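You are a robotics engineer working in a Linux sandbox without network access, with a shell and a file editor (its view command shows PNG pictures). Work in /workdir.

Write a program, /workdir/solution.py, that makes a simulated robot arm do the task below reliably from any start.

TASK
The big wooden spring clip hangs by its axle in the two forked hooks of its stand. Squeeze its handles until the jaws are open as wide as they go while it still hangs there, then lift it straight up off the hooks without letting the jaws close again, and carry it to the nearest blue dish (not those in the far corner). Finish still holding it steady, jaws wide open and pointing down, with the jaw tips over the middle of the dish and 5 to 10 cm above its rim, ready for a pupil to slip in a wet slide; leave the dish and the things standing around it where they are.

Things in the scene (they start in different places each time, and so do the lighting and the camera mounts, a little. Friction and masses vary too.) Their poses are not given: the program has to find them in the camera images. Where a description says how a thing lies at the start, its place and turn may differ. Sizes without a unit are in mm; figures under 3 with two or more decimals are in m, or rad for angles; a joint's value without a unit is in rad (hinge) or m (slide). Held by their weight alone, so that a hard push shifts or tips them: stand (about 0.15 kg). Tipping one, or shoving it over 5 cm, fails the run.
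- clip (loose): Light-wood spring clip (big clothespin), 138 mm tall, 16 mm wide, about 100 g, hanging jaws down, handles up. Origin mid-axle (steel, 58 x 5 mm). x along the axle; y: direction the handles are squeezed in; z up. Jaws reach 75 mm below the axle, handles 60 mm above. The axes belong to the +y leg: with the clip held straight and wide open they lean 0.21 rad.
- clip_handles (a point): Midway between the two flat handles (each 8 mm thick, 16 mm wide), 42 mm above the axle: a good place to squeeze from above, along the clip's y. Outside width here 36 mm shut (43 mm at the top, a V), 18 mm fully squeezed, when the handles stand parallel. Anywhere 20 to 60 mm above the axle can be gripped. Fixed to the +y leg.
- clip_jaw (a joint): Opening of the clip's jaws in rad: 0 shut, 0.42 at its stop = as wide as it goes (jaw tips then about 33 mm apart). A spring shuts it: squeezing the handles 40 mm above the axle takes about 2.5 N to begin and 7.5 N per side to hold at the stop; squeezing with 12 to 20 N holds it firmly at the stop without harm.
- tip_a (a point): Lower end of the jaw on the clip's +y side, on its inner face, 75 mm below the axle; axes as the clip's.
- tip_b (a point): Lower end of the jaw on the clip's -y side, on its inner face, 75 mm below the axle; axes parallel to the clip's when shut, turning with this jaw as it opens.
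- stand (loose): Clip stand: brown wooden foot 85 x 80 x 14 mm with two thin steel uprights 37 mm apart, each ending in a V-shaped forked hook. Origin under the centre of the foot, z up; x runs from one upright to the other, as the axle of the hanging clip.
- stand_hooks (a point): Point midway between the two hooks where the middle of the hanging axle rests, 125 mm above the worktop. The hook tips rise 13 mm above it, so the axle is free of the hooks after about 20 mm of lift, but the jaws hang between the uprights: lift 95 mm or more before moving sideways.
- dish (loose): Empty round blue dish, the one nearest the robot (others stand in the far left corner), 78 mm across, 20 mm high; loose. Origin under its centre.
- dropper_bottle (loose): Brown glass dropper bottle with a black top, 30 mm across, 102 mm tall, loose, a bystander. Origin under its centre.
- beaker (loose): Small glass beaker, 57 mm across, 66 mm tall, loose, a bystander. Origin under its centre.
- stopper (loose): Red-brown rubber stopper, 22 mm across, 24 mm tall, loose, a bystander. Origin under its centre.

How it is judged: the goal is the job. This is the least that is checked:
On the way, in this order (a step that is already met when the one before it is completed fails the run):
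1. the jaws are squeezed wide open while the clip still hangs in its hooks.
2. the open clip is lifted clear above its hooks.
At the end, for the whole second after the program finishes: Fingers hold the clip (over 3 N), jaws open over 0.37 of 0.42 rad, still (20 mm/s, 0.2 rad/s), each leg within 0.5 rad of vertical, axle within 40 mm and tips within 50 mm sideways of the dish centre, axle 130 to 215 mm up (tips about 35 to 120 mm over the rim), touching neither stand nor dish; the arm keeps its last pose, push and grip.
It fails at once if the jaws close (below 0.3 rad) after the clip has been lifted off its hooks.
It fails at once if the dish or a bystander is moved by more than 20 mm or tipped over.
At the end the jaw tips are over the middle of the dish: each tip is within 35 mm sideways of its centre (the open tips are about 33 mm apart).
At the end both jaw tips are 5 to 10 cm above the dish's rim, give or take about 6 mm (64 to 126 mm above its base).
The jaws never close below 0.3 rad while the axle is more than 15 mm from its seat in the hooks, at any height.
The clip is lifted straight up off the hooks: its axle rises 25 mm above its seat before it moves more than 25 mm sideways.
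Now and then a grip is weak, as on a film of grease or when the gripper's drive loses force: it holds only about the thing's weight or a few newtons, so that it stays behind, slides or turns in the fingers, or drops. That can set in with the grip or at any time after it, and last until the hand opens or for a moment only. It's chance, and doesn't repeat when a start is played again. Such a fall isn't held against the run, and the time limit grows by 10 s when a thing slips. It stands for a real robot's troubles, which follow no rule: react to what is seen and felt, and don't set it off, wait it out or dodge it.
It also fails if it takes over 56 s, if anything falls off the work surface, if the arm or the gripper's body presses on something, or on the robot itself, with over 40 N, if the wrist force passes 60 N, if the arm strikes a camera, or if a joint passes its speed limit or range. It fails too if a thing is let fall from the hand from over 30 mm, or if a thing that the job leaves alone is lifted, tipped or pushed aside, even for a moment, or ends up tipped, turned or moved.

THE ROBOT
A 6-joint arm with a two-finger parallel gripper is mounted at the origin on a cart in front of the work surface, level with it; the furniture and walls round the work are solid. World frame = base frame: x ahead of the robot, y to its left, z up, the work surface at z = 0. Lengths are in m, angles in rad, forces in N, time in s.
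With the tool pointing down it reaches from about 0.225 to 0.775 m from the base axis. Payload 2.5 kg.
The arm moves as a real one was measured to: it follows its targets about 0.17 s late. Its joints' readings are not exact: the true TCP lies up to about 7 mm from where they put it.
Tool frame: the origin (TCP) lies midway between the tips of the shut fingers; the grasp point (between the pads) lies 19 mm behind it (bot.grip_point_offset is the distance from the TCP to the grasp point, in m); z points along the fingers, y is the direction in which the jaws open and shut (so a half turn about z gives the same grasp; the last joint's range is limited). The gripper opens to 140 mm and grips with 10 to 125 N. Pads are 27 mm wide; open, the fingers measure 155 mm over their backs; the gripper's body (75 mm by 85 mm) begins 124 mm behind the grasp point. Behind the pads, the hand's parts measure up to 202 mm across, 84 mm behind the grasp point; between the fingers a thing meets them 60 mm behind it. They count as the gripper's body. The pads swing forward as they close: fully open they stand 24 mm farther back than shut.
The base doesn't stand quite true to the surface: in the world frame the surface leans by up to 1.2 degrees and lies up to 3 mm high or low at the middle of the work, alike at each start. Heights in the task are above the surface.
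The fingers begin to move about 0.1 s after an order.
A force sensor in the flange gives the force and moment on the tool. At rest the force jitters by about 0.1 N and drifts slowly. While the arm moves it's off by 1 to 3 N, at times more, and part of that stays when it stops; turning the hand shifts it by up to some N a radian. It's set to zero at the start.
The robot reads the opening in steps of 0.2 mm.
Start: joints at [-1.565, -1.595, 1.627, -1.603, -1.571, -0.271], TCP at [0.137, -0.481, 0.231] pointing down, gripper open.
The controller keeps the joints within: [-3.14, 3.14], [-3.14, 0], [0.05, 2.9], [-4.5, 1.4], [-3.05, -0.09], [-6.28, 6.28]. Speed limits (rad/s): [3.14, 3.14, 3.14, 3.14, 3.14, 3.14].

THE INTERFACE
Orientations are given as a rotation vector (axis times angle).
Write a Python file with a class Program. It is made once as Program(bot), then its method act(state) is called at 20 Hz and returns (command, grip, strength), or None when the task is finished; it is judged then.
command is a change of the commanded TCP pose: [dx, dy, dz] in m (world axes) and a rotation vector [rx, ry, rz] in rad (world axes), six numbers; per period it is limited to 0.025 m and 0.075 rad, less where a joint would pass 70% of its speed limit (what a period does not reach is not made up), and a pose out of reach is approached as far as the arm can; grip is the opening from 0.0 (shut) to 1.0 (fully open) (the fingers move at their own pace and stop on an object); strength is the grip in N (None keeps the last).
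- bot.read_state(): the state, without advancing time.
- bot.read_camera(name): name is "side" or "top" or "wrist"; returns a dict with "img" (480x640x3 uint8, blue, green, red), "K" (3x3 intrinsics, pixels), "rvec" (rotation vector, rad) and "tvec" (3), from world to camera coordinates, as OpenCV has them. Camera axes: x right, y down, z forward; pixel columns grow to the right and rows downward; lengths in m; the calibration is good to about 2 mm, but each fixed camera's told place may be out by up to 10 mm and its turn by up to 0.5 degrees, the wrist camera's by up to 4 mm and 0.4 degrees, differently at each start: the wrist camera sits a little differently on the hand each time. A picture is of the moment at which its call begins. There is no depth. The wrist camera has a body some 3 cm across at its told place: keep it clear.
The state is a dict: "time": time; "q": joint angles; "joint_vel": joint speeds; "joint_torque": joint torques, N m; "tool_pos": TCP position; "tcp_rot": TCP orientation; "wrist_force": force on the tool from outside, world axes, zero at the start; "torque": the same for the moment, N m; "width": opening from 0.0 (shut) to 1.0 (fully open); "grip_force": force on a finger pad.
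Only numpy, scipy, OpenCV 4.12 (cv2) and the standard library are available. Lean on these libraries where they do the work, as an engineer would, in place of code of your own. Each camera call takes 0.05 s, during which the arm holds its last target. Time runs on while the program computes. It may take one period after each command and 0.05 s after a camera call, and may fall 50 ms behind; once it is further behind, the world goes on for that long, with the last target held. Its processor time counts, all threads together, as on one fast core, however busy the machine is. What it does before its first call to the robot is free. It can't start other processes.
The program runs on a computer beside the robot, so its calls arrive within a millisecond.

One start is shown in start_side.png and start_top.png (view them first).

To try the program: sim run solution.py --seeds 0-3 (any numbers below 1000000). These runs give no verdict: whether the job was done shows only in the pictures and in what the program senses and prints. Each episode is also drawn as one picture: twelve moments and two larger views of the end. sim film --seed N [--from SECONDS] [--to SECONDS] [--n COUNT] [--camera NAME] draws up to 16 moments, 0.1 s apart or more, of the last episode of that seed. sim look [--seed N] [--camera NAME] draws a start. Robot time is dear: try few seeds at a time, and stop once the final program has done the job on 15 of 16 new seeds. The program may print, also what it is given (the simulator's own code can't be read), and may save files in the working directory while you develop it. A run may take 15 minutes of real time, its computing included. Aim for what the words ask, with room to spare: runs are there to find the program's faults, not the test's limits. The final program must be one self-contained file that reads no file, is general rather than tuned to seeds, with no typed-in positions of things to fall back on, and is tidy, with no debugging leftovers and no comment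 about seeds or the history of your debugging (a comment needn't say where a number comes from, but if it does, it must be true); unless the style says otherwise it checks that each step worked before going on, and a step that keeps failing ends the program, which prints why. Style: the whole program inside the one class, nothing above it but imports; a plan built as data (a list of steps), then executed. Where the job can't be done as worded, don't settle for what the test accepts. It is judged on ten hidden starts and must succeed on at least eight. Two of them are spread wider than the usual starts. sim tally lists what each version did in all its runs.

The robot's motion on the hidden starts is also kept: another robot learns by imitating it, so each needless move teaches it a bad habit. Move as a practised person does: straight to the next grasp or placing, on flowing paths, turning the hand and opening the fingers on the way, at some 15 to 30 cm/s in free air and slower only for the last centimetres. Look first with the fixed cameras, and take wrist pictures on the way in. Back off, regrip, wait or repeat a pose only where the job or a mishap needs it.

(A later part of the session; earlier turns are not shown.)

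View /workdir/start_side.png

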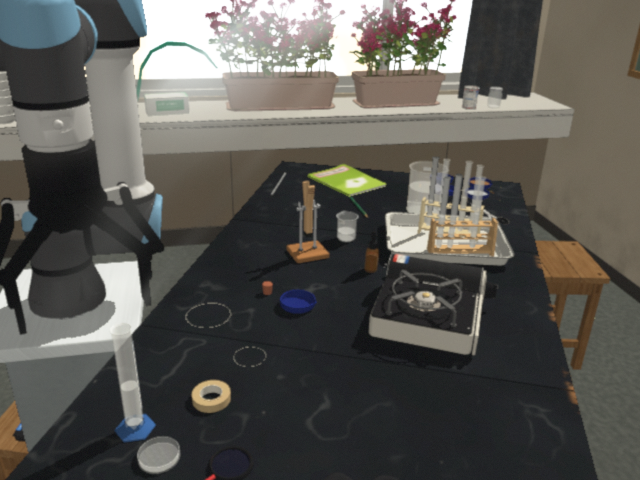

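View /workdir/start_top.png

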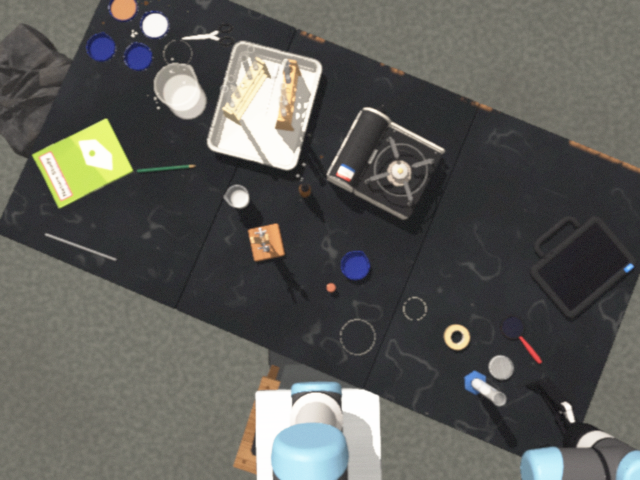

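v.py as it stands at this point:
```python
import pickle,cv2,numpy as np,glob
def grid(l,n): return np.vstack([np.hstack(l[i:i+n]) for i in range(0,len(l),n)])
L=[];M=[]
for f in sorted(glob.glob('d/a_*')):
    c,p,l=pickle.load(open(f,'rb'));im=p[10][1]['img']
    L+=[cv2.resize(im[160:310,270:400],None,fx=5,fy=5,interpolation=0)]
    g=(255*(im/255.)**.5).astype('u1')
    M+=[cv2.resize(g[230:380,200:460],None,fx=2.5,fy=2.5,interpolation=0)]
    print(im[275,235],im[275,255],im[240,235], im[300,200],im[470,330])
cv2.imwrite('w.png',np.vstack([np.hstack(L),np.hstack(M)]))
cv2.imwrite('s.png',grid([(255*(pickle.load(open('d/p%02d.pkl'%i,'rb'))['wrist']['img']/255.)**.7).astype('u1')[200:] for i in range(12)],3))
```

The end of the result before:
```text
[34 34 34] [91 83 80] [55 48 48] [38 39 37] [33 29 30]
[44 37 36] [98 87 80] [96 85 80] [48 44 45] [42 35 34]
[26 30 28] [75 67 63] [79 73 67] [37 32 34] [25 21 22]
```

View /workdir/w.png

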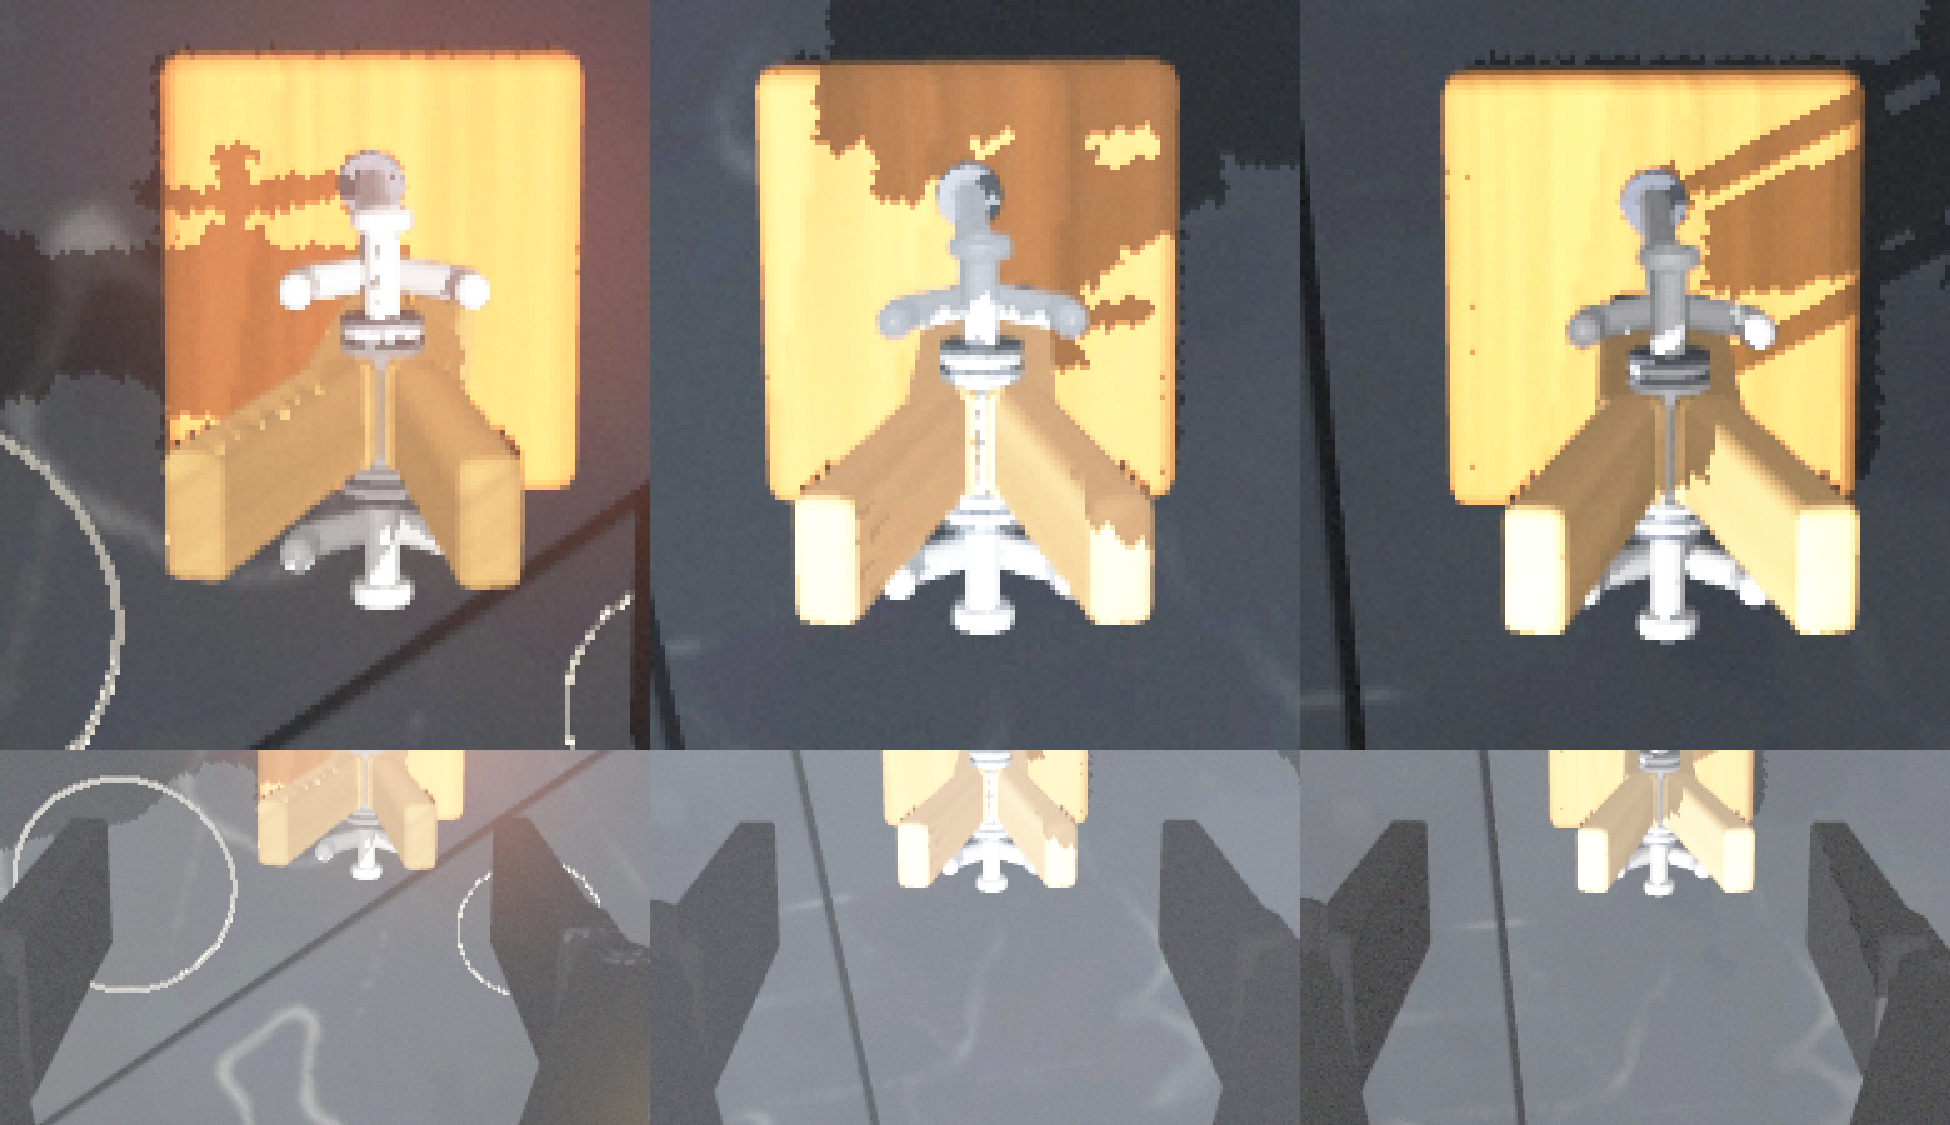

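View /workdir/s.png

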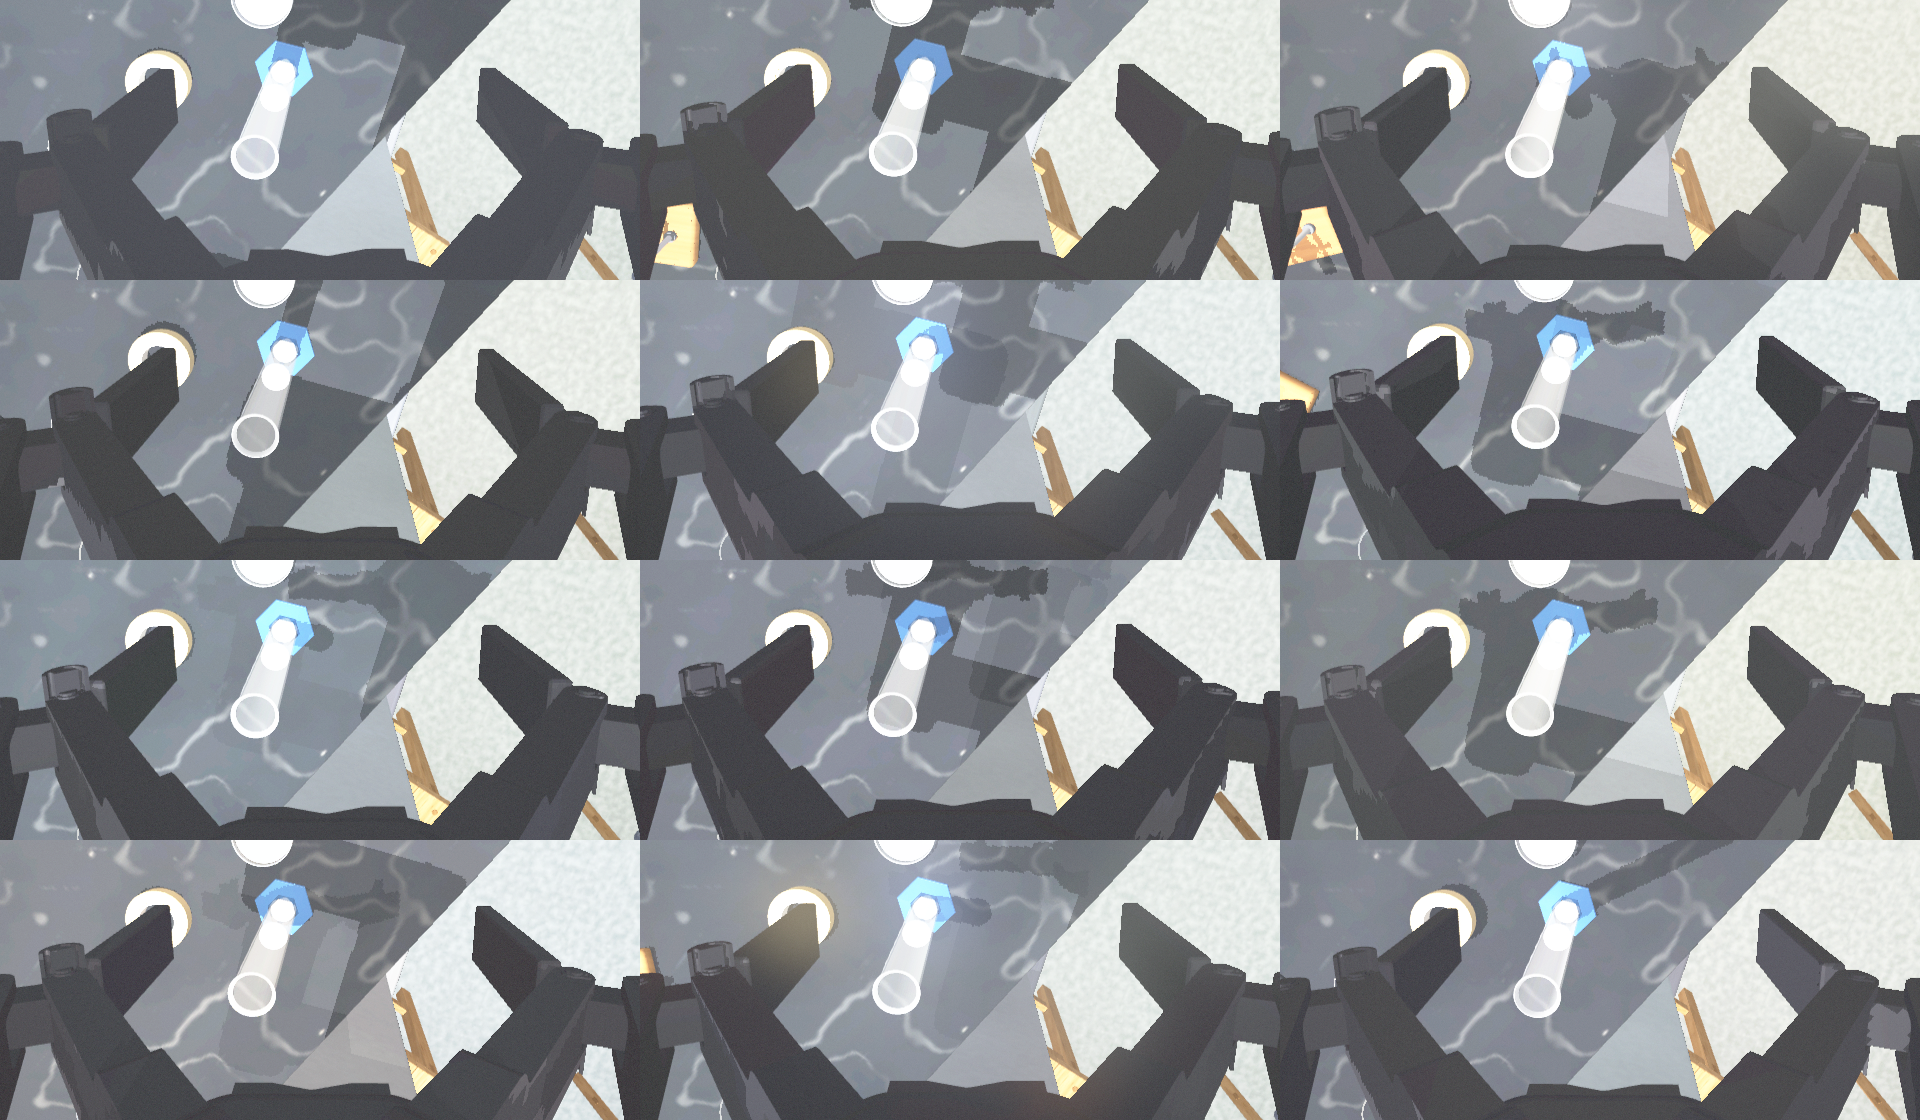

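```bash
cd /workdir; cat > e.py <<'E'
import pickle,cv2,numpy as np,time,glob
from scipy.optimize import least_squares
from scipy.spatial.transform import Rotation as Ro
np.set_printoptions(suppress=True,linewidth=150)
def cam(c):
    R=cv2.Rodrigues(c['rvec'])[0];return dict(img=c['img'].astype('f4'),K=c['K'],R=R,o=-R.T@c['tvec'])
def proj(c,P):
    q=(P-c['o'])@c['R'].T@c['K'].T;return q[...,:2]/q[...,2:]
def rz(a): return np.array([[np.cos(a),-np.sin(a),0],[np.sin(a),np.cos(a),0],[0,0,1]])
def edges(specs):
    P=[];N=[]
    for a,b,n,k in specs: P.append(np.linspace(a,b,k));N.append(np.tile(n,(k,1)))
    P=np.vstack(P)*1e-3;N=np.vstack(N)
    return P,N
def fit(c,ch,segs,place,p0,sig,radii,dbg=None):
    P=np.vstack([np.linspace(a,b,k) for a,b,n,k in segs])*1e-3
    T=np.vstack([np.tile(np.subtract(b,a),(k,1)) for a,b,n,k in segs])*1e-5
    N=np.vstack([np.tile(n,(k,1)) for a,b,n,k in segs])*1e-4
    p=np.array(p0,float)
    for r in radii:
        u=proj(c,place(P,p));t=proj(c,place(P+T,p))-u;n=t[:,::-1]*[1,-1];n/=np.linalg.norm(n,axis=1,keepdims=True)
        n*=np.sign(((proj(c,place(P+N,p))-u)*n).sum(1,keepdims=True))
        s=np.arange(-r-1,r+1.01,.25);g=(u[:,None]+s[None,:,None]*n[:,None]).astype('f4')
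        pr=cv2.remap(ch,g[...,0],g[...,1],cv2.INTER_LINEAR,borderMode=cv2.BORDER_REPLICATE)
        d=pr[:,:-8]-pr[:,8:];e=u+s[4:-4][d.argmax(1)][:,None]*n
        res=lambda x:((proj(c,place(P,p0+x*sig))-e)*n).sum(1)
        x=least_squares(lambda x:np.r_[res(x),.3*x],(p-p0)/sig,loss='cauchy',f_scale=max(.5,r/8),max_nfev=12).x;p=p0+x*sig
    rr=res(x)
    if dbg is not None:
        for q in proj(c,place(P,p)): cv2.circle(dbg,tuple(((q+.5)*4).astype(int)),1,(0,0,255),-1)
        for q in e: cv2.circle(dbg,tuple(((q+.5)*4).astype(int)),1,(0,255,0),-1)
    return p,np.mean(abs(rr)<1),rr
FING=[s for y in (-1,1) for s in [((-11,70*y,-24),(11,70*y,-24),(0,-y,0),12),((13.5,71.5*y,-24),(13.5,75.5*y,-24),(1,0,0),5),((-13.5,70*y,-28),(-13.5,70*y,-60),(0,-y,0),10),((13.5,77.5*y,-28),(13.5,77.5*y,-50),(0,y,0),8)]]
def mount(st,c,dbg=None):
    T=Ro.from_rotvec(st['tcp_rot']).as_matrix()
    ch=-np.log(cv2.GaussianBlur(c['img'].mean(2),(0,0),.7)+40)
    return fit(c,ch,FING,lambda P,p:(P-p)@T.T+st['tool_pos'],np.zeros(3),np.full(3,.004),(14,6,2),dbg)
big=lambda c:cv2.resize(c['img'],None,fx=4,fy=4,interpolation=0)
if __name__=='__main__':
  M=[];RR=[]
  for i in range(12):
    d=pickle.load(open('d/p%02d.pkl'%i,'rb'));dbg=big(d['wrist']);t=time.time()
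    p,q,rr=mount(d['st'],cam(d['wrist']),dbg);print((p*1000).round(1),q.round(2),round(time.time()-t,3));M.append(p);RR.append(rr)
  print(np.mean(M,0)*1000,np.median(RR,0).round(1));cv2.imwrite('s.png',dbg[950:1600,350:2300])
  out=[]
  for f in sorted(glob.glob('d/a_*')):
    top,pics,l=pickle.load(open(f,'rb'));off=mount(pics[0][0],cam(pics[0][1]))[0];print('mount',off*1000)
    T=Ro.from_rotvec(l[-1][0]['tcp_rot']).as_matrix();g=np.r_[l[-1][1][:2],0,np.arctan2(T[1,0],T[0,0])]
    for j,(st,w) in enumerate(pics[1:]):
        c=cam(w);c['o']=c['o']+Ro.from_rotvec(st['tcp_rot']).apply(off);dbg=big(w)
        v=(c['o']-g[:3])@rz(g[3]);S=[]
        for s in (-1,1):
            z=0 if v[0]*s>.0425 else 13;S.append(((42.5*s,-34,z),(42.5*s,34,z),(s,0,0),16))
            z=0 if v[1]*s>.04 else 13;S.append(((-36,40*s,z),(36,40*s,z),(0,s,0),16))
        im=c['img'];pl=lambda P,p:P@rz(p[3]).T+p[:3];t=time.time()
        p,q,rr=fit(c,im[...,2]-.5*im[...,0],S,pl,g,np.array([.02,.02,.005,.1]),(24,8,2),dbg)
        A=[((-22.5,2.5*s,0),(-26,2.5*s,0),(0,s,0),4) for s in(-1,1)]+[((-27.5,4.3*s,0),(-28.5,4.3*s,0),(0,s,0),3) for s in(-1,1)]+[((-29,-2,3.5),(-29,2,3.5),(-1,0,0),4)]
        a,qa,rr=fit(c,im[...,0],A,pl,p+[0,0,.125,0],np.array([.004,.004,1e-6,1e-6]),(7,3,2),dbg)
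        print((st['tool_pos']*1000).round(),(p[:3]*1000).round(1),np.degrees(p[3]).round(1),q.round(2),((a-p)[:3]@rz(p[3])*1000).round(1),qa.round(2),round(time.time()-t,3))
        if j in(4,8): out.append(dbg[130*4:310*4,240*4:400*4])
  cv2.imwrite('w.png',np.vstack([np.hstack(out[::2]),np.hstack(out[1::2])]))
E
python3 e.py
```

View /workdir/w.png

View /workdir/s.png

```text
[ 1.7 -1.4  2.7] 0.66 0.039
[-0.3 -0.5  3.2] 0.63 0.033
[1.5 2.2 1.9] 0.59 0.03
[ 2.3 -1.4  0.9] 0.57 0.035
[-1.1 -0.6 -1.4] 0.7 0.027
[-3.2 -1.6  0.2] 0.56 0.025
[-0.4 -1.6  4.7] 0.59 0.028
[0.3 0.3 2.5] 0.53 0.027
[ 1.6  2.2 -0.4] 0.54 0.03
[0.4 0.4 2.3] 0.66 0.023
[-0.7 -2.3  2.6] 0.51 0.027
[ 2.8 -2.2  0.1] 0.56 0.029
[ 0.40887562 -0.54639532  1.59991452] [-0.5 -0.7 -0.2  0.2  0.1  0.1 -0.2 -0.1  0.  -0.2 -0.   0.1  0.1  0.1  0.1  0.1  0.1  1.2  1.4  1.4  1.4  1.4  1.3  1.4  1.5  1.5  1.5  0.   0.3
  0.3  1.1  1.6  1.5  1.7  1.6  0.2  0.2  0.  -0.  -0.   0.   0.1 -0.2  0.2  0.  -0.2 -0.  -0.1 -0.1 -0.1 -0.1 -0.1  1.7  1.8  1.7  1.9  1.8  1.8
  1.9  1.9  1.9  1.9  1.   1.1  1.3  1.2  1.3  1.3  1.3  1.2]
mount [1.47458833 2.17944527 1.95644383]
[ 282. -292.  346.] [ 400.4 -155.2   -4.7] 31.3 0.91 [ -0.1   3.1 125. ] 0.78 0.033
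[ 315. -247.  344.] [ 400.4 -157.4    2.7] 31.1 0.97 [  0.8   2.6 125. ] 0.89 0.028
[ 343. -208.  333.] [ 401.2 -157.6    5.6] 31.3 0.92 [  0.3   2.7 125. ] 0.89 0.024
[ 365. -179.  314.] [ 401.7 -157.1    2.8] 31.5 0.89 [ -0.1   2.7 125. ] 0.94 0.026
[ 380. -158.  290.] [ 401.7 -157.     2.5] 31.4 0.84 [  0.2   2.3 125. ] 0.94 0.025
[ 388. -147.  264.] [ 402.  -156.9    2.1] 31.2 0.86 [  0.    2.3 125. ] 1.0 0.025
[ 392. -142.  241.] [ 401.8 -157.     2.5] 31.0 0.86 [  0.    1.9 125. ] 0.94 0.029
[ 393. -140.  225.] [ 402.  -156.8    2.3] 31.0 0.89 [ -0.3   1.8 125. ] 0.94 0.027
[ 393. -140.  220.] [ 401.7 -157.1    2. ] 31.1 0.88 [ -0.    2.1 125. ] 1.0 0.043
[ 393. -140.  220.] [ 401.7 -157.     2.3] 31.1 0.89 [  0.2   2.1 125. ] 1.0 0.033
mount [ 1.70030018 -1.37037708  2.71978162]
[ 376. -113.  346.] [564.4 203.9  -5.4] -32.7 0.94 [ -5.8  -0.1 125. ] 0.39 0.039
[433. -20. 344.] [564.7 203.6  -6.3] -32.9 0.92 [ -3.1   1.3 125. ] 0.78 0.03
[482.  60. 333.] [564.6 202.9  -6.3] -33.4 0.75 [ -2.4   0.1 125. ] 1.0 0.028
[520. 123. 314.] [564.1 201.8  -6.1] -32.8 0.94 [ -2.9   0.  125. ] 0.83 0.03
[546. 166. 290.] [564.  200.3  -1. ] -33.0 0.89 [ -1.9  -0.5 125. ] 1.0 0.03
[561. 190. 264.] [564.  200.    0.5] -32.5 0.86 [ -2.2  -0.3 125. ] 0.89 0.028
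[567. 200. 241.] [564.  199.8   0.3] -33.0 0.83 [ -2.5  -0.8 125. ] 0.89 0.031
[569. 203. 225.] [564.  199.8   1.3] -32.7 0.94 [ -2.1  -0.7 125. ] 0.89 0.026
[569. 203. 220.] [563.9 199.8   1.4] -32.7 0.86 [ -1.9  -0.4 125. ] 0.89 0.038
[569. 203. 220.] [563.9 199.9   1.8] -32.7 0.88 [ -1.7  -0.5 125. ] 0.89 0.044
mount [ 2.83061626 -1.3770851   0.74620983]
[ 387. -110.  346.] [582.4 198.8  -1.1] -28.0 0.84 [  2.5   4.  125. ] 0.61 0.062
[447. -17. 344.] [584.1 201.5  -4.9] -28.2 0.84 [ -2.2   2.4 125. ] 0.94 0.067
[499.  64. 333.] [584.  201.2  -4. ] -28.9 0.7 [ -2.3   1.1 125. ] 1.0 0.048
[539. 127. 314.] [583.1 200.3  -4. ] -28.2 0.88 [ -2.7   1.5 125. ] 0.94 0.042
[566. 171. 290.] [582.3 199.8  -2. ] -28.1 0.83 [ -2.2   1.1 125. ] 0.89 0.035
[582. 195. 264.] [582.2 199.5   1.4] -27.9 0.91 [ -1.8   0.9 125. ] 0.89 0.05
[589. 206. 241.] [581.7 199.7  -0.8] -28.1 0.84 [ -1.9   0.4 125. ] 0.94 0.119
[590. 208. 225.] [581.9 199.6   1.6] -28.0 0.92 [ -1.5   0.5 125. ] 0.94 0.075
[590. 208. 220.] [581.7 199.8   2.2] -28.2 0.84 [ -0.9   0.3 125. ] 0.94 0.042
[590. 209. 220.] [581.7 199.7   2.5] -28.1 0.89 [ -1.1   0.4 125. ] 0.94 0.047
```

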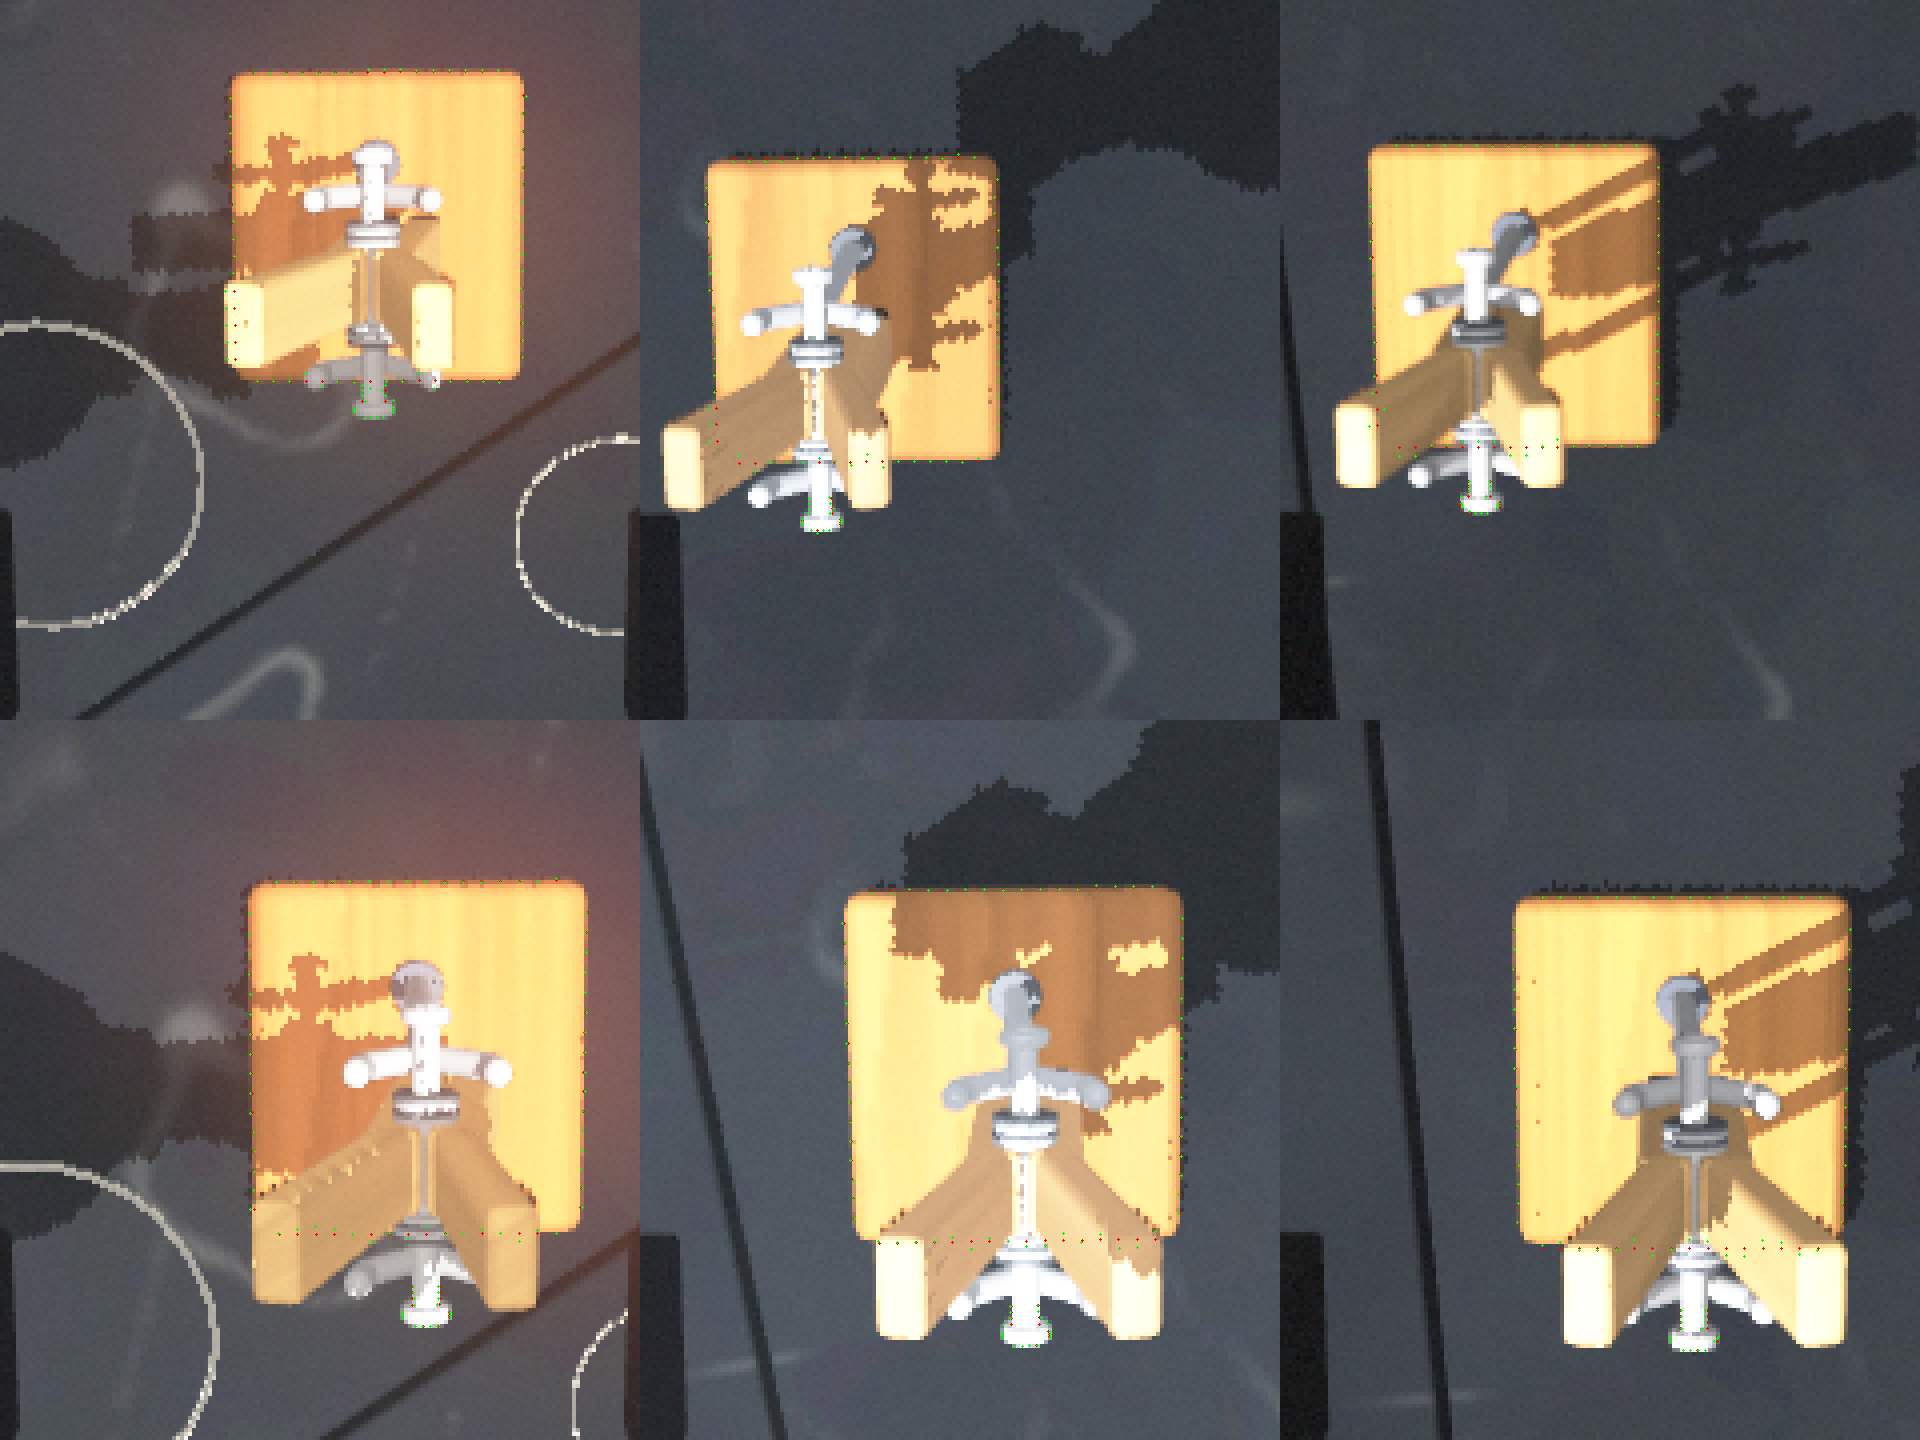

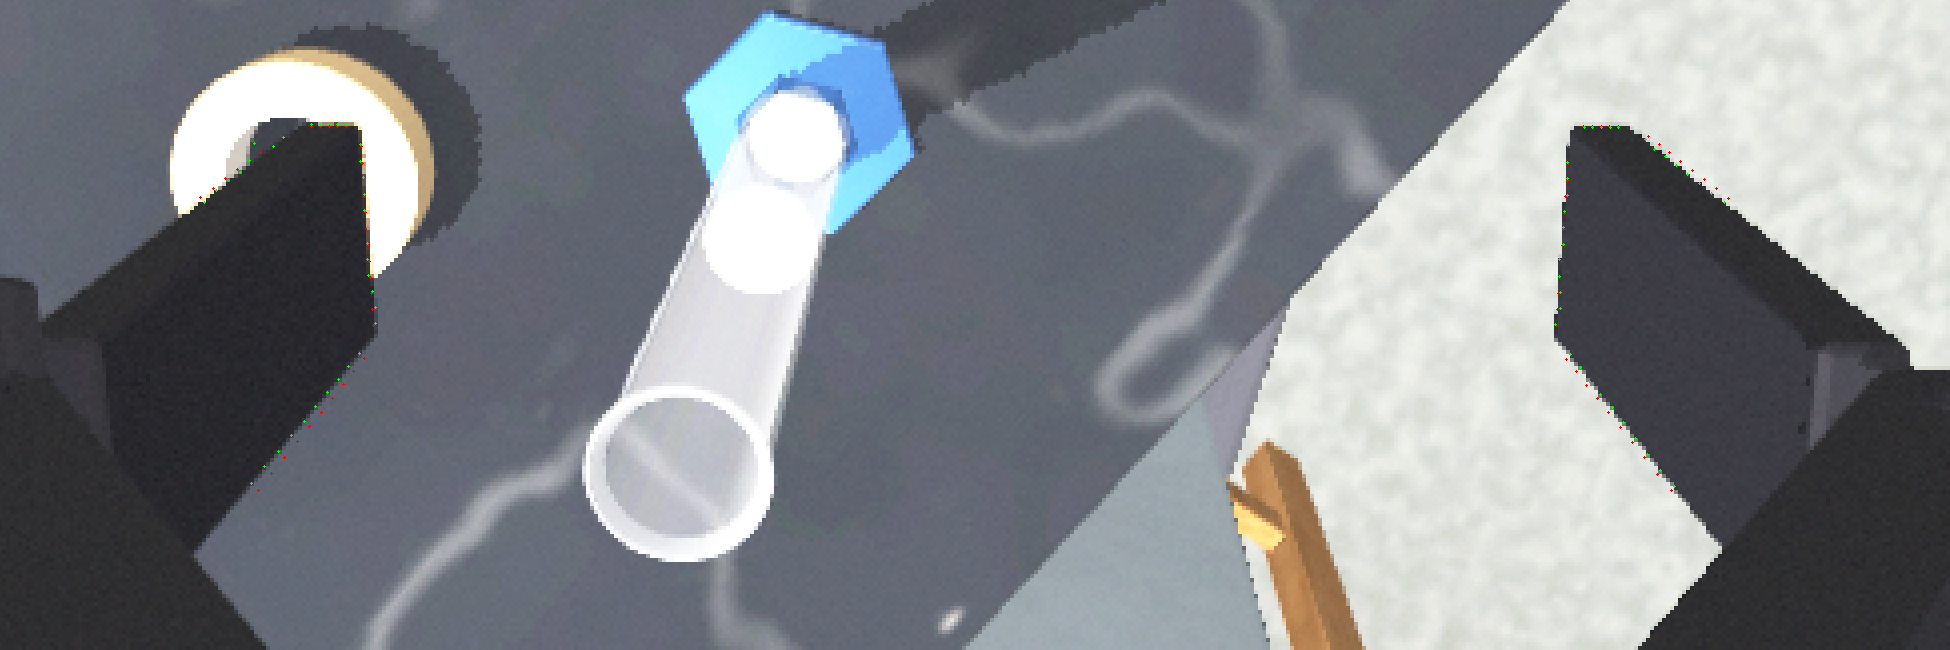

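```bash
cd /workdir; cat > solution.py <<'E'
import cv2
import numpy as np
from scipy.optimize import least_squares
from scipy.spatial.transform import Rotation


class Program:
    """Squeeze a spring clip open on its stand, lift it off and hold it over the dish."""

    PERIOD = 0.05
    CRUISE = 0.28           # m/s in free air
    ACCEL = 0.6             # m/s^2, along and across the path
    STROKE = 0.140          # full opening of the gripper
    APPROACH_OPENING = 0.075
    STRENGTH = 18.0

    FOOT_TOP = 0.014
    SEAT = 0.125            # hanging axle above the worktop
    JAW = 0.073             # open jaw tips below the axle
    SQUEEZED = 0.018        # width over the handles with the jaws at their stop
    DISH_RADIUS = 0.039
    DISH_RIM = 0.020
    GRASP = 0.024           # fingertips above the axle
    LIFT = 0.100            # straight rise that clears the uprights
    HOVER = 0.075           # jaw tips above the rim at the end

    FINGER_EDGES = [edge for s in (-1, 1) for edge in (
        ((-11, 70 * s, -24), (11, 70 * s, -24), (0, -s, 0), 12),
        ((13, 71.5 * s, -24), (13, 75.5 * s, -24), (1, 0, 0), 6),
        ((-13, 70 * s, -28), (-13, 70 * s, -60), (0, -s, 0), 10),
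        ((13, 77 * s, -28), (13, 77 * s, -50), (0, s, 0), 8))]
    AXLE_EDGES = [edge for s in (-1, 1) for edge in (
        ((-22.5, 2.5 * s, 0), (-26, 2.5 * s, 0), (0, s, 0), 4),
        ((-27.5, 4.3 * s, 0), (-28.5, 4.3 * s, 0), (0, s, 0), 3),
        ((-29, 0.5 * s, 3.5), (-29, 2 * s, 3.5), (-1, 0, 0), 2))]

    def __init__(self, bot):
        self.bot = bot
        self.plan = [self.survey, self.reach, self.squeeze, self.carry]
        self.commands = self.execute()

    def act(self, state):
        self.state = state
        return next(self.commands, None)

    def execute(self):
        self.target = np.r_[self.state["tool_pos"], self.hand_yaw()]
        self.opening = self.STROKE
        self.mount_error = np.zeros(3)
        for step in self.plan:
            yield from step()

    def survey(self):
        top = self.picture("top")
        self.foot, self.dish = self.find_stand(top), self.find_dish(top)
        self.foot_from_top = self.foot.copy()
        self.seat = self.foot + [0, 0, self.SEAT, 0]
        yield self.command(self.target)
        self.calibrate_mount()
        print("top", self.foot.round(4), self.dish.round(4), self.mount_error.round(4))

    def reach(self):
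        start = self.target.copy()
        goal = self.seat + [0, 0, self.GRASP, 0]
        above = goal[:3] + [0, 0, 0.06]
        away = goal[:3] - start[:3]
        path = np.vstack([
            self.bezier(start[:3], start[:3] + 0.15 * away + [0, 0, 0.11], above + [0, 0, 0.17], above),
            np.linspace(above, goal[:3], 40)[1:]])
        left = self.distance_left(path)
        times = self.schedule(path, np.interp(left, [0.03, 0.20], [0.09, self.CRUISE]))
        looks = [0.22, 0.13, 0.07]
        shift = np.zeros(4)
        for t, look in self.ticks(times[-1], [np.interp(-d, -left, times) for d in looks]):
            if look:
                self.refine_seat()
            shift += 0.3 * (self.seat + [0, 0, self.GRASP, 0] - goal - shift)
            turned = self.ease(t / np.interp(-0.2, -left, times))
            self.opening = self.STROKE + turned * (self.APPROACH_OPENING - self.STROKE)
            yaw = start[3] + turned * (goal[3] - start[3])
            yield self.command(np.r_[self.along(path, times, t), yaw] + shift)
        while np.linalg.norm(self.state["tool_pos"] - self.target[:3]) > 0.003:
            yield self.command(self.target)

    def squeeze(self):
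        self.opening = 0.0
        for i in range(30):
            yield self.command(self.target)
        self.picture("wrist")

    def carry(self):
        start = self.target.copy()
        dish = self.dish + (self.foot - self.foot_from_top)[:3]
        goal = dish + [0, 0, self.DISH_RIM + self.HOVER + self.JAW + self.GRASP]
        clear = start[:3] + [0, 0, self.LIFT]
        side = np.r_[(goal - clear)[:2], 0]
        side /= np.linalg.norm(side)
        path = np.vstack([np.linspace(start[:3], clear, 60)[:-1],
                          self.bezier(clear, clear + [0, 0, 0.05], goal + [0, 0, 0.09] - 0.03 * side, goal)])
        left = self.distance_left(path)
        times = self.schedule(path, np.interp(left[0] - left, [0.015, 0.06], [0.07, self.CRUISE]))
        for t, look in self.ticks(times[-1], np.arange(0.3, times[-1], 0.3)):
            if look:
                d = self.find_dish(self.picture("wrist"))
                print("dish", None if d is None else (d - dish).round(4))
            yield self.command(np.r_[self.along(path, times, t), start[3]])
        for i in range(10):
            yield self.command(self.target)
        self.picture("wrist")

    # ---- motion ----

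    def command(self, pose):
        step = pose - self.target
        step[:3] *= min(1.0, 0.0245 / (np.linalg.norm(step[:3]) + 1e-9))
        step[3] = np.clip(step[3], -0.07, 0.07)
        self.target = self.target + step
        return np.r_[step[:3], 0, 0, step[3]], self.opening / self.STROKE, self.STRENGTH

    def ticks(self, duration, looks=()):
        """Yield (path time, whether to take a picture) for each period of a move.

        A picture holds the arm for a period; the steps either side of it share that lost period.
        """
        looks, t = list(looks), 0.0
        while t < duration:
            t += self.PERIOD
            if looks and t >= looks[0]:
                looks.pop(0)
                yield t + self.PERIOD / 2, False
                t += 2 * self.PERIOD
                yield t, True
            else:
                yield t, False

    def schedule(self, path, limit):
        """Time at each point of a path, from rest to rest, within the speed and acceleration limits."""
        steps = np.diff(path, axis=0)
        ds = np.linalg.norm(steps, axis=1)
        bend = np.linalg.norm(np.diff(steps / ds[:, None], axis=0), axis=1) / ds[1:]
        speed = np.minimum(limit, np.r_[0, np.sqrt(self.ACCEL / (bend + 1e-6)), 0])
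        s = np.r_[0, np.cumsum(ds)]
        speed = np.sqrt((speed ** 2 + 2 * self.ACCEL * abs(s - s[:, None])).min(axis=1))
        return np.r_[0, np.cumsum(2 * ds / (speed[1:] + speed[:-1]))]

    @staticmethod
    def bezier(a, b, c, d):
        u = np.linspace(0, 1, 200)[:, None]
        return (1 - u) ** 3 * a + 3 * u * (1 - u) ** 2 * b + 3 * u ** 2 * (1 - u) * c + u ** 3 * d

    @staticmethod
    def distance_left(path):
        return np.r_[np.cumsum(np.linalg.norm(np.diff(path, axis=0), axis=1)[::-1])[::-1], 0]

    @staticmethod
    def along(path, times, t):
        return np.array([np.interp(t, times, axis) for axis in path.T])

    @staticmethod
    def ease(u):
        u = np.clip(u, 0, 1)
        return u * u * (3 - 2 * u)

    def hand_yaw(self):
        x_axis = Rotation.from_rotvec(self.state["tcp_rot"]).apply([1, 0, 0])
        return np.arctan2(x_axis[1], x_axis[0])

    # ---- vision ----

    def picture(self, name):
        state = self.bot.read_state()
        shot = self.bot.read_camera(name)
        turn = cv2.Rodrigues(np.asarray(shot["rvec"], float))[0]
        hand = Rotation.from_rotvec(state["tcp_rot"]).as_matrix()
        origin = -turn.T @ shot["tvec"]
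        if name == "wrist":
            origin = origin + hand @ self.mount_error
        return {"img": shot["img"], "matrix": shot["K"] @ turn, "origin": origin,
                "hand": hand, "tcp": np.array(state["tool_pos"])}

    @staticmethod
    def project(view, points):
        rays = (points - view["origin"]) @ view["matrix"].T
        return rays[:, :2] / rays[:, 2:]

    @staticmethod
    def on_plane(view, pixels, height):
        rays = np.c_[pixels, np.ones(len(pixels))] @ np.linalg.inv(view["matrix"]).T
        return (view["origin"] + rays * (height - view["origin"][2]) / rays[:, 2:])[:, :2]

    @staticmethod
    def place(points, pose):
        """Points of an upright thing at pose (x, y, z, yaw), in the world."""
        c, s = np.cos(pose[3]), np.sin(pose[3])
        return points @ np.array([[c, s, 0], [-s, c, 0], [0, 0, 1]]) + pose[:3]

    def blobs(self, view, low, high, height):
        """Outlines of the patches of an HSV colour, laid on a level plane."""
        mask = cv2.inRange(cv2.cvtColor(view["img"], cv2.COLOR_BGR2HSV), low, high)
        mask = cv2.morphologyEx(mask, cv2.MORPH_CLOSE, np.ones((5, 5), np.uint8))
        contours = cv2.findContours(mask, cv2.RETR_EXTERNAL, cv2.CHAIN_APPROX_NONE)[0]
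        return [self.on_plane(view, c[:, 0], height).astype(np.float32)
                for c in contours if cv2.contourArea(c) > 200]

    def fit_edges(self, view, shade, contrast, edges, place, guess, spread, radii):
        ends = np.vstack([np.linspace(a, b, n) for a, b, _, n in edges]) * 1e-3
        ahead = ends + np.vstack([np.tile(np.subtract(b, a), (n, 1)) for a, b, _, n in edges]) * 1e-5
        outside = ends + np.vstack([np.tile(out, (n, 1)) for _, _, out, n in edges]) * 1e-4
        spread, x = np.array(spread), np.zeros(len(guess))

        def pixels(points, x):
            return self.project(view, place(points, guess + x * spread))

        for radius in radii:
            at = pixels(ends, x)
            normal = (pixels(ahead, x) - at)[:, ::-1] * [1, -1]
            normal /= np.linalg.norm(normal, axis=1, keepdims=True)
            normal *= np.sign(((pixels(outside, x) - at) * normal).sum(axis=1, keepdims=True))
            offsets = np.arange(-radius - 1, radius + 1.1, 0.25)
            grid = (at[:, None] + offsets[:, None] * normal[:, None]).astype(np.float32)
            profile = cv2.remap(shade, grid, None, cv2.INTER_LINEAR, borderMode=cv2.BORDER_REPLICATE)
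            drop = profile[:, :-8] - profile[:, 8:]
            found = at + offsets[4:-4][drop.argmax(axis=1)][:, None] * normal
            seen = drop.max(axis=1) > contrast

            def misses(x):
                return ((pixels(ends, x) - found) * normal).sum(axis=1)[seen]

            x = least_squares(lambda x: np.r_[misses(x), 0.3 * x], x, loss="cauchy",
                              f_scale=max(0.5, radius / 8), max_nfev=10).x
        return guess + x * spread, np.sum(abs(misses(x)) < 1) / len(ends)

    def find_stand(self, top):
        blue, _, red = cv2.split(top["img"].astype(np.float32))
        steel = blue - np.maximum(red - blue, 0)
        hooks = np.array([(s * x, y, self.SEAT) for s in (-1, 1) for x in np.linspace(0.013, 0.028, 6)
                          for y in np.linspace(-0.008, 0.008, 7)])
        best, best_score = None, 0
        for outline in self.blobs(top, (4, 80, 60), (20, 255, 255), self.FOOT_TOP):
            centre, size, angle = cv2.minAreaRect(outline)
            if not (0.2 < np.hypot(*centre) < 0.8 and 0.07 < min(size) and max(size) < 0.13):
                continue

            def off_square(p):
                local = self.place(np.c_[outline - p[:2], np.zeros(len(outline))], [0, 0, 0, -p[2]])
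                return abs(local).max(axis=1) - 0.042

            fit = least_squares(off_square, [*centre, np.radians(angle)], loss="cauchy",
                                f_scale=0.002, x_scale=[1, 1, 20], max_nfev=15)
            if np.mean(abs(fit.fun) < 0.004) < 0.5:
                continue
            x, y, angle = fit.x
            bearing = np.arctan2(y, x)
            for yaw in (angle, angle + np.pi / 2):
                pose = np.array([x, y, 0, bearing + (yaw - bearing + np.pi / 2) % np.pi - np.pi / 2])
                at = self.project(top, self.place(hooks, pose)).astype(np.float32)
                score = cv2.remap(steel, at[None], None, cv2.INTER_LINEAR).mean()
                if score > best_score:
                    best, best_score = pose, score
        return best

    def find_dish(self, view):
        found = []
        for outline in self.blobs(view, (105, 120, 35), (130, 255, 255), 0.8 * self.DISH_RIM):
            centre, radius = cv2.minEnclosingCircle(outline)
            if abs(radius - self.DISH_RADIUS) < 0.006 and cv2.contourArea(outline) > 0.75 * np.pi * radius ** 2:
                found.append(np.r_[centre, 0])
        return min(found, key=np.linalg.norm, default=None)

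    def calibrate_mount(self):
        view = self.picture("wrist")
        grey = cv2.cvtColor(view["img"], cv2.COLOR_BGR2GRAY).astype(np.float32)
        darkness = -np.log(cv2.GaussianBlur(grey, (0, 0), 0.7) + 40)
        error, share = self.fit_edges(
            view, darkness, 0.08, self.FINGER_EDGES, lambda points, p: (points - p) @ view["hand"].T + view["tcp"],
            np.zeros(3), [0.004] * 3, (14, 6, 2))
        print("mount", share)
        if share > 0.5:
            self.mount_error = error

    def refine_seat(self):
        view = self.picture("wrist")
        blue, _, red = cv2.split(view["img"].astype(np.float32))
        eye = self.place(view["origin"] - self.foot[:3], [0, 0, 0, -self.foot[3]]) * 1e3
        edges = []
        for s in (-1, 1):
            z = 0 if eye[0] * s > 42.5 else 13
            edges.append(((42.5 * s, -34, z), (42.5 * s, 34, z), (s, 0, 0), 16))
            z = 0 if eye[1] * s > 40 else 13
            edges.append(((-36, 40 * s, z), (36, 40 * s, z), (0, s, 0), 16))
        foot, share = self.fit_edges(view, red - blue / 2, 30, edges, self.place, self.foot * [1, 1, 0, 1],
                                     [0.02, 0.02, 0.005, 0.1], (24, 8, 2))
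        seat, axle_share = self.fit_edges(view, blue, 20, self.AXLE_EDGES, self.place, foot + [0, 0, self.SEAT, 0],
                                     [0.004, 0.004, 1e-6, 1e-6], (7, 3, 2))
        print(view["tcp"].round(3), foot.round(4), round(share, 2), (seat - foot).round(4), round(axle_share, 2))
        if share > 0.5:
            self.foot, self.seat = foot, seat if axle_share > 0.6 else foot + [0, 0, self.SEAT, 0]
E
cat > tail.py <<'E'

import pickle, time
_P = Program
class _Bot:
    def __init__(s, b): s.b = b; s.pics = []
    def read_state(s): return s.b.read_state()
    def read_camera(s, n):
        st = s.b.read_state(); c = s.b.read_camera(n); s.pics.append((n, st, c)); return c
class Program(_P):
    def __init__(s, bot):
        super().__init__(_Bot(bot)); s.log = []
    def act(s, st):
        t = time.process_time(); r = super().act(st)
        s.log.append((st, s.target.copy(), r, time.process_time() - t))
        if r is None:
            s.bot.read_camera('side'); s.bot.read_camera('top'); s.bot.read_camera('wrist')
            f = 'd/r_%s_%d_%d.pkl' % (TAG, *(getattr(s,'foot_from_top',np.zeros(2))[:2] * 1000)); print(f)
            pickle.dump((s.bot.pics, s.log, {k: v for k, v in vars(s).items() if isinstance(v, (np.ndarray, float))}), open(f, 'wb'))
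        return r
E
cat > go.sh <<'E'
(cat solution.py; echo "TAG='$1'"; cat tail.py $3) > dev.py; sim run dev.py --seeds $2
E
sh go.sh a 0-2
```

```text
seed 0: ran (10.55 s)
  peaks (forces smoothed over 0.04 s; joint_speed as a share of its limit): {'wrist_N': 14.27, 'joint_speed': 0.25}
  printed:
    mount 0.8888888888888888
    top [ 0.5663  0.1991  0.     -0.5881] [ 0.4577 -0.075   0.    ] [ 0.0016 -0.0017  0.0027]
    [0.483 0.065 0.308] [ 0.5645  0.2029 -0.0054 -0.5734] 0.75 [-0.0021  0.0021  0.125  -0.    ] 0.89
    [0.534 0.155 0.274] [ 5.641e-01  2.006e-01 -5.000e-04 -5.682e-01] 0.88 [-0.0019  0.0011  0.125  -0.    ] 0.89
    [0.558 0.196 0.233] [ 0.5639  0.2003  0.0031 -0.5701] 0.81 [-0.0017  0.0004  0.125   0.    ] 0.89
    dish None
    dish None
    dish None
    dish [ 0.0046 -0.0022 -0.0031]
    dish [ 0.0034 -0.0026 -0.0031]
    dish [ 0.0033 -0.0032 -0.0031]
    dish [ 0.0011 -0.0027 -0.0031]
    dish None
    d/r_a_566_199.pkl
seed 1: ran (9.95 s)
  peaks (forces smoothed over 0.04 s; joint_speed as a share of its limit): {'wrist_N': 17.02, 'joint_speed': 0.32}
  printed:
    mount 0.9027777777777778
    top [ 0.3932 -0.1399  0.      0.5412] [0.5323 0.3469 0.    ] [0.001  0.002  0.0018]
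    [ 0.31  -0.252  0.318] [ 0.3998 -0.1569  0.0018  0.543 ] 0.83 [-0.001   0.0024  0.125   0.    ] 0.89
    [ 0.366 -0.19   0.293] [ 0.4009 -0.1574  0.0022  0.5451] 0.89 [-0.0011  0.0023  0.125   0.    ] 0.94
    [ 0.397 -0.158  0.237] [ 0.4014 -0.157   0.0036  0.5439] 0.81 [-0.0008  0.0022  0.125  -0.    ] 0.94
    dish None
    dish None
    dish None
    dish None
    dish None
    dish None
    dish None
    dish [ 0.0009  0.0065 -0.0036]
    dish [ 0.0011  0.0071 -0.0036]
    dish [ 0.0014  0.0072 -0.0036]
    d/r_a_393_-139.pkl
seed 2: ran (10.45 s)
  peaks (forces smoothed over 0.04 s; joint_speed as a share of its limit): {'wrist_N': 14.29, 'joint_speed': 0.24}
  printed:
    mount 0.9722222222222222
    top [ 0.5876  0.2033  0.     -0.4782] [ 0.5509 -0.0638  0.    ] [ 0.0021 -0.0013  0.0008]
    [0.501 0.07  0.308] [ 0.5829  0.2019 -0.0056 -0.4915] 0.69 [-0.001   0.0027  0.125  -0.    ] 0.83
    [0.552 0.156 0.274] [ 0.5824  0.2001 -0.0006 -0.4903] 0.86 [-0.0015  0.0019  0.125  -0.    ] 0.94
    [0.577 0.196 0.233] [ 0.5814  0.1999  0.0023 -0.4894] 0.78 [-0.0007  0.0011  0.125   0.    ] 1.0
    dish None
    dish None
    dish [-0.0012 -0.0006 -0.0023]
    dish [-0.0013 -0.0009 -0.0023]
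    dish [ 0.0002 -0.0011 -0.0023]
    dish [ 0.0006 -0.0007 -0.0023]
    dish [ 0.0006  0.0011 -0.0023]
    d/r_a_587_203.pkl
seed 0 drawn, picture: /workdir/pics/film_18_0.png
seed 1 drawn, picture: /workdir/pics/film_18_1.png
seed 2 drawn, picture: /workdir/pics/film_18_2.png
3 run
```

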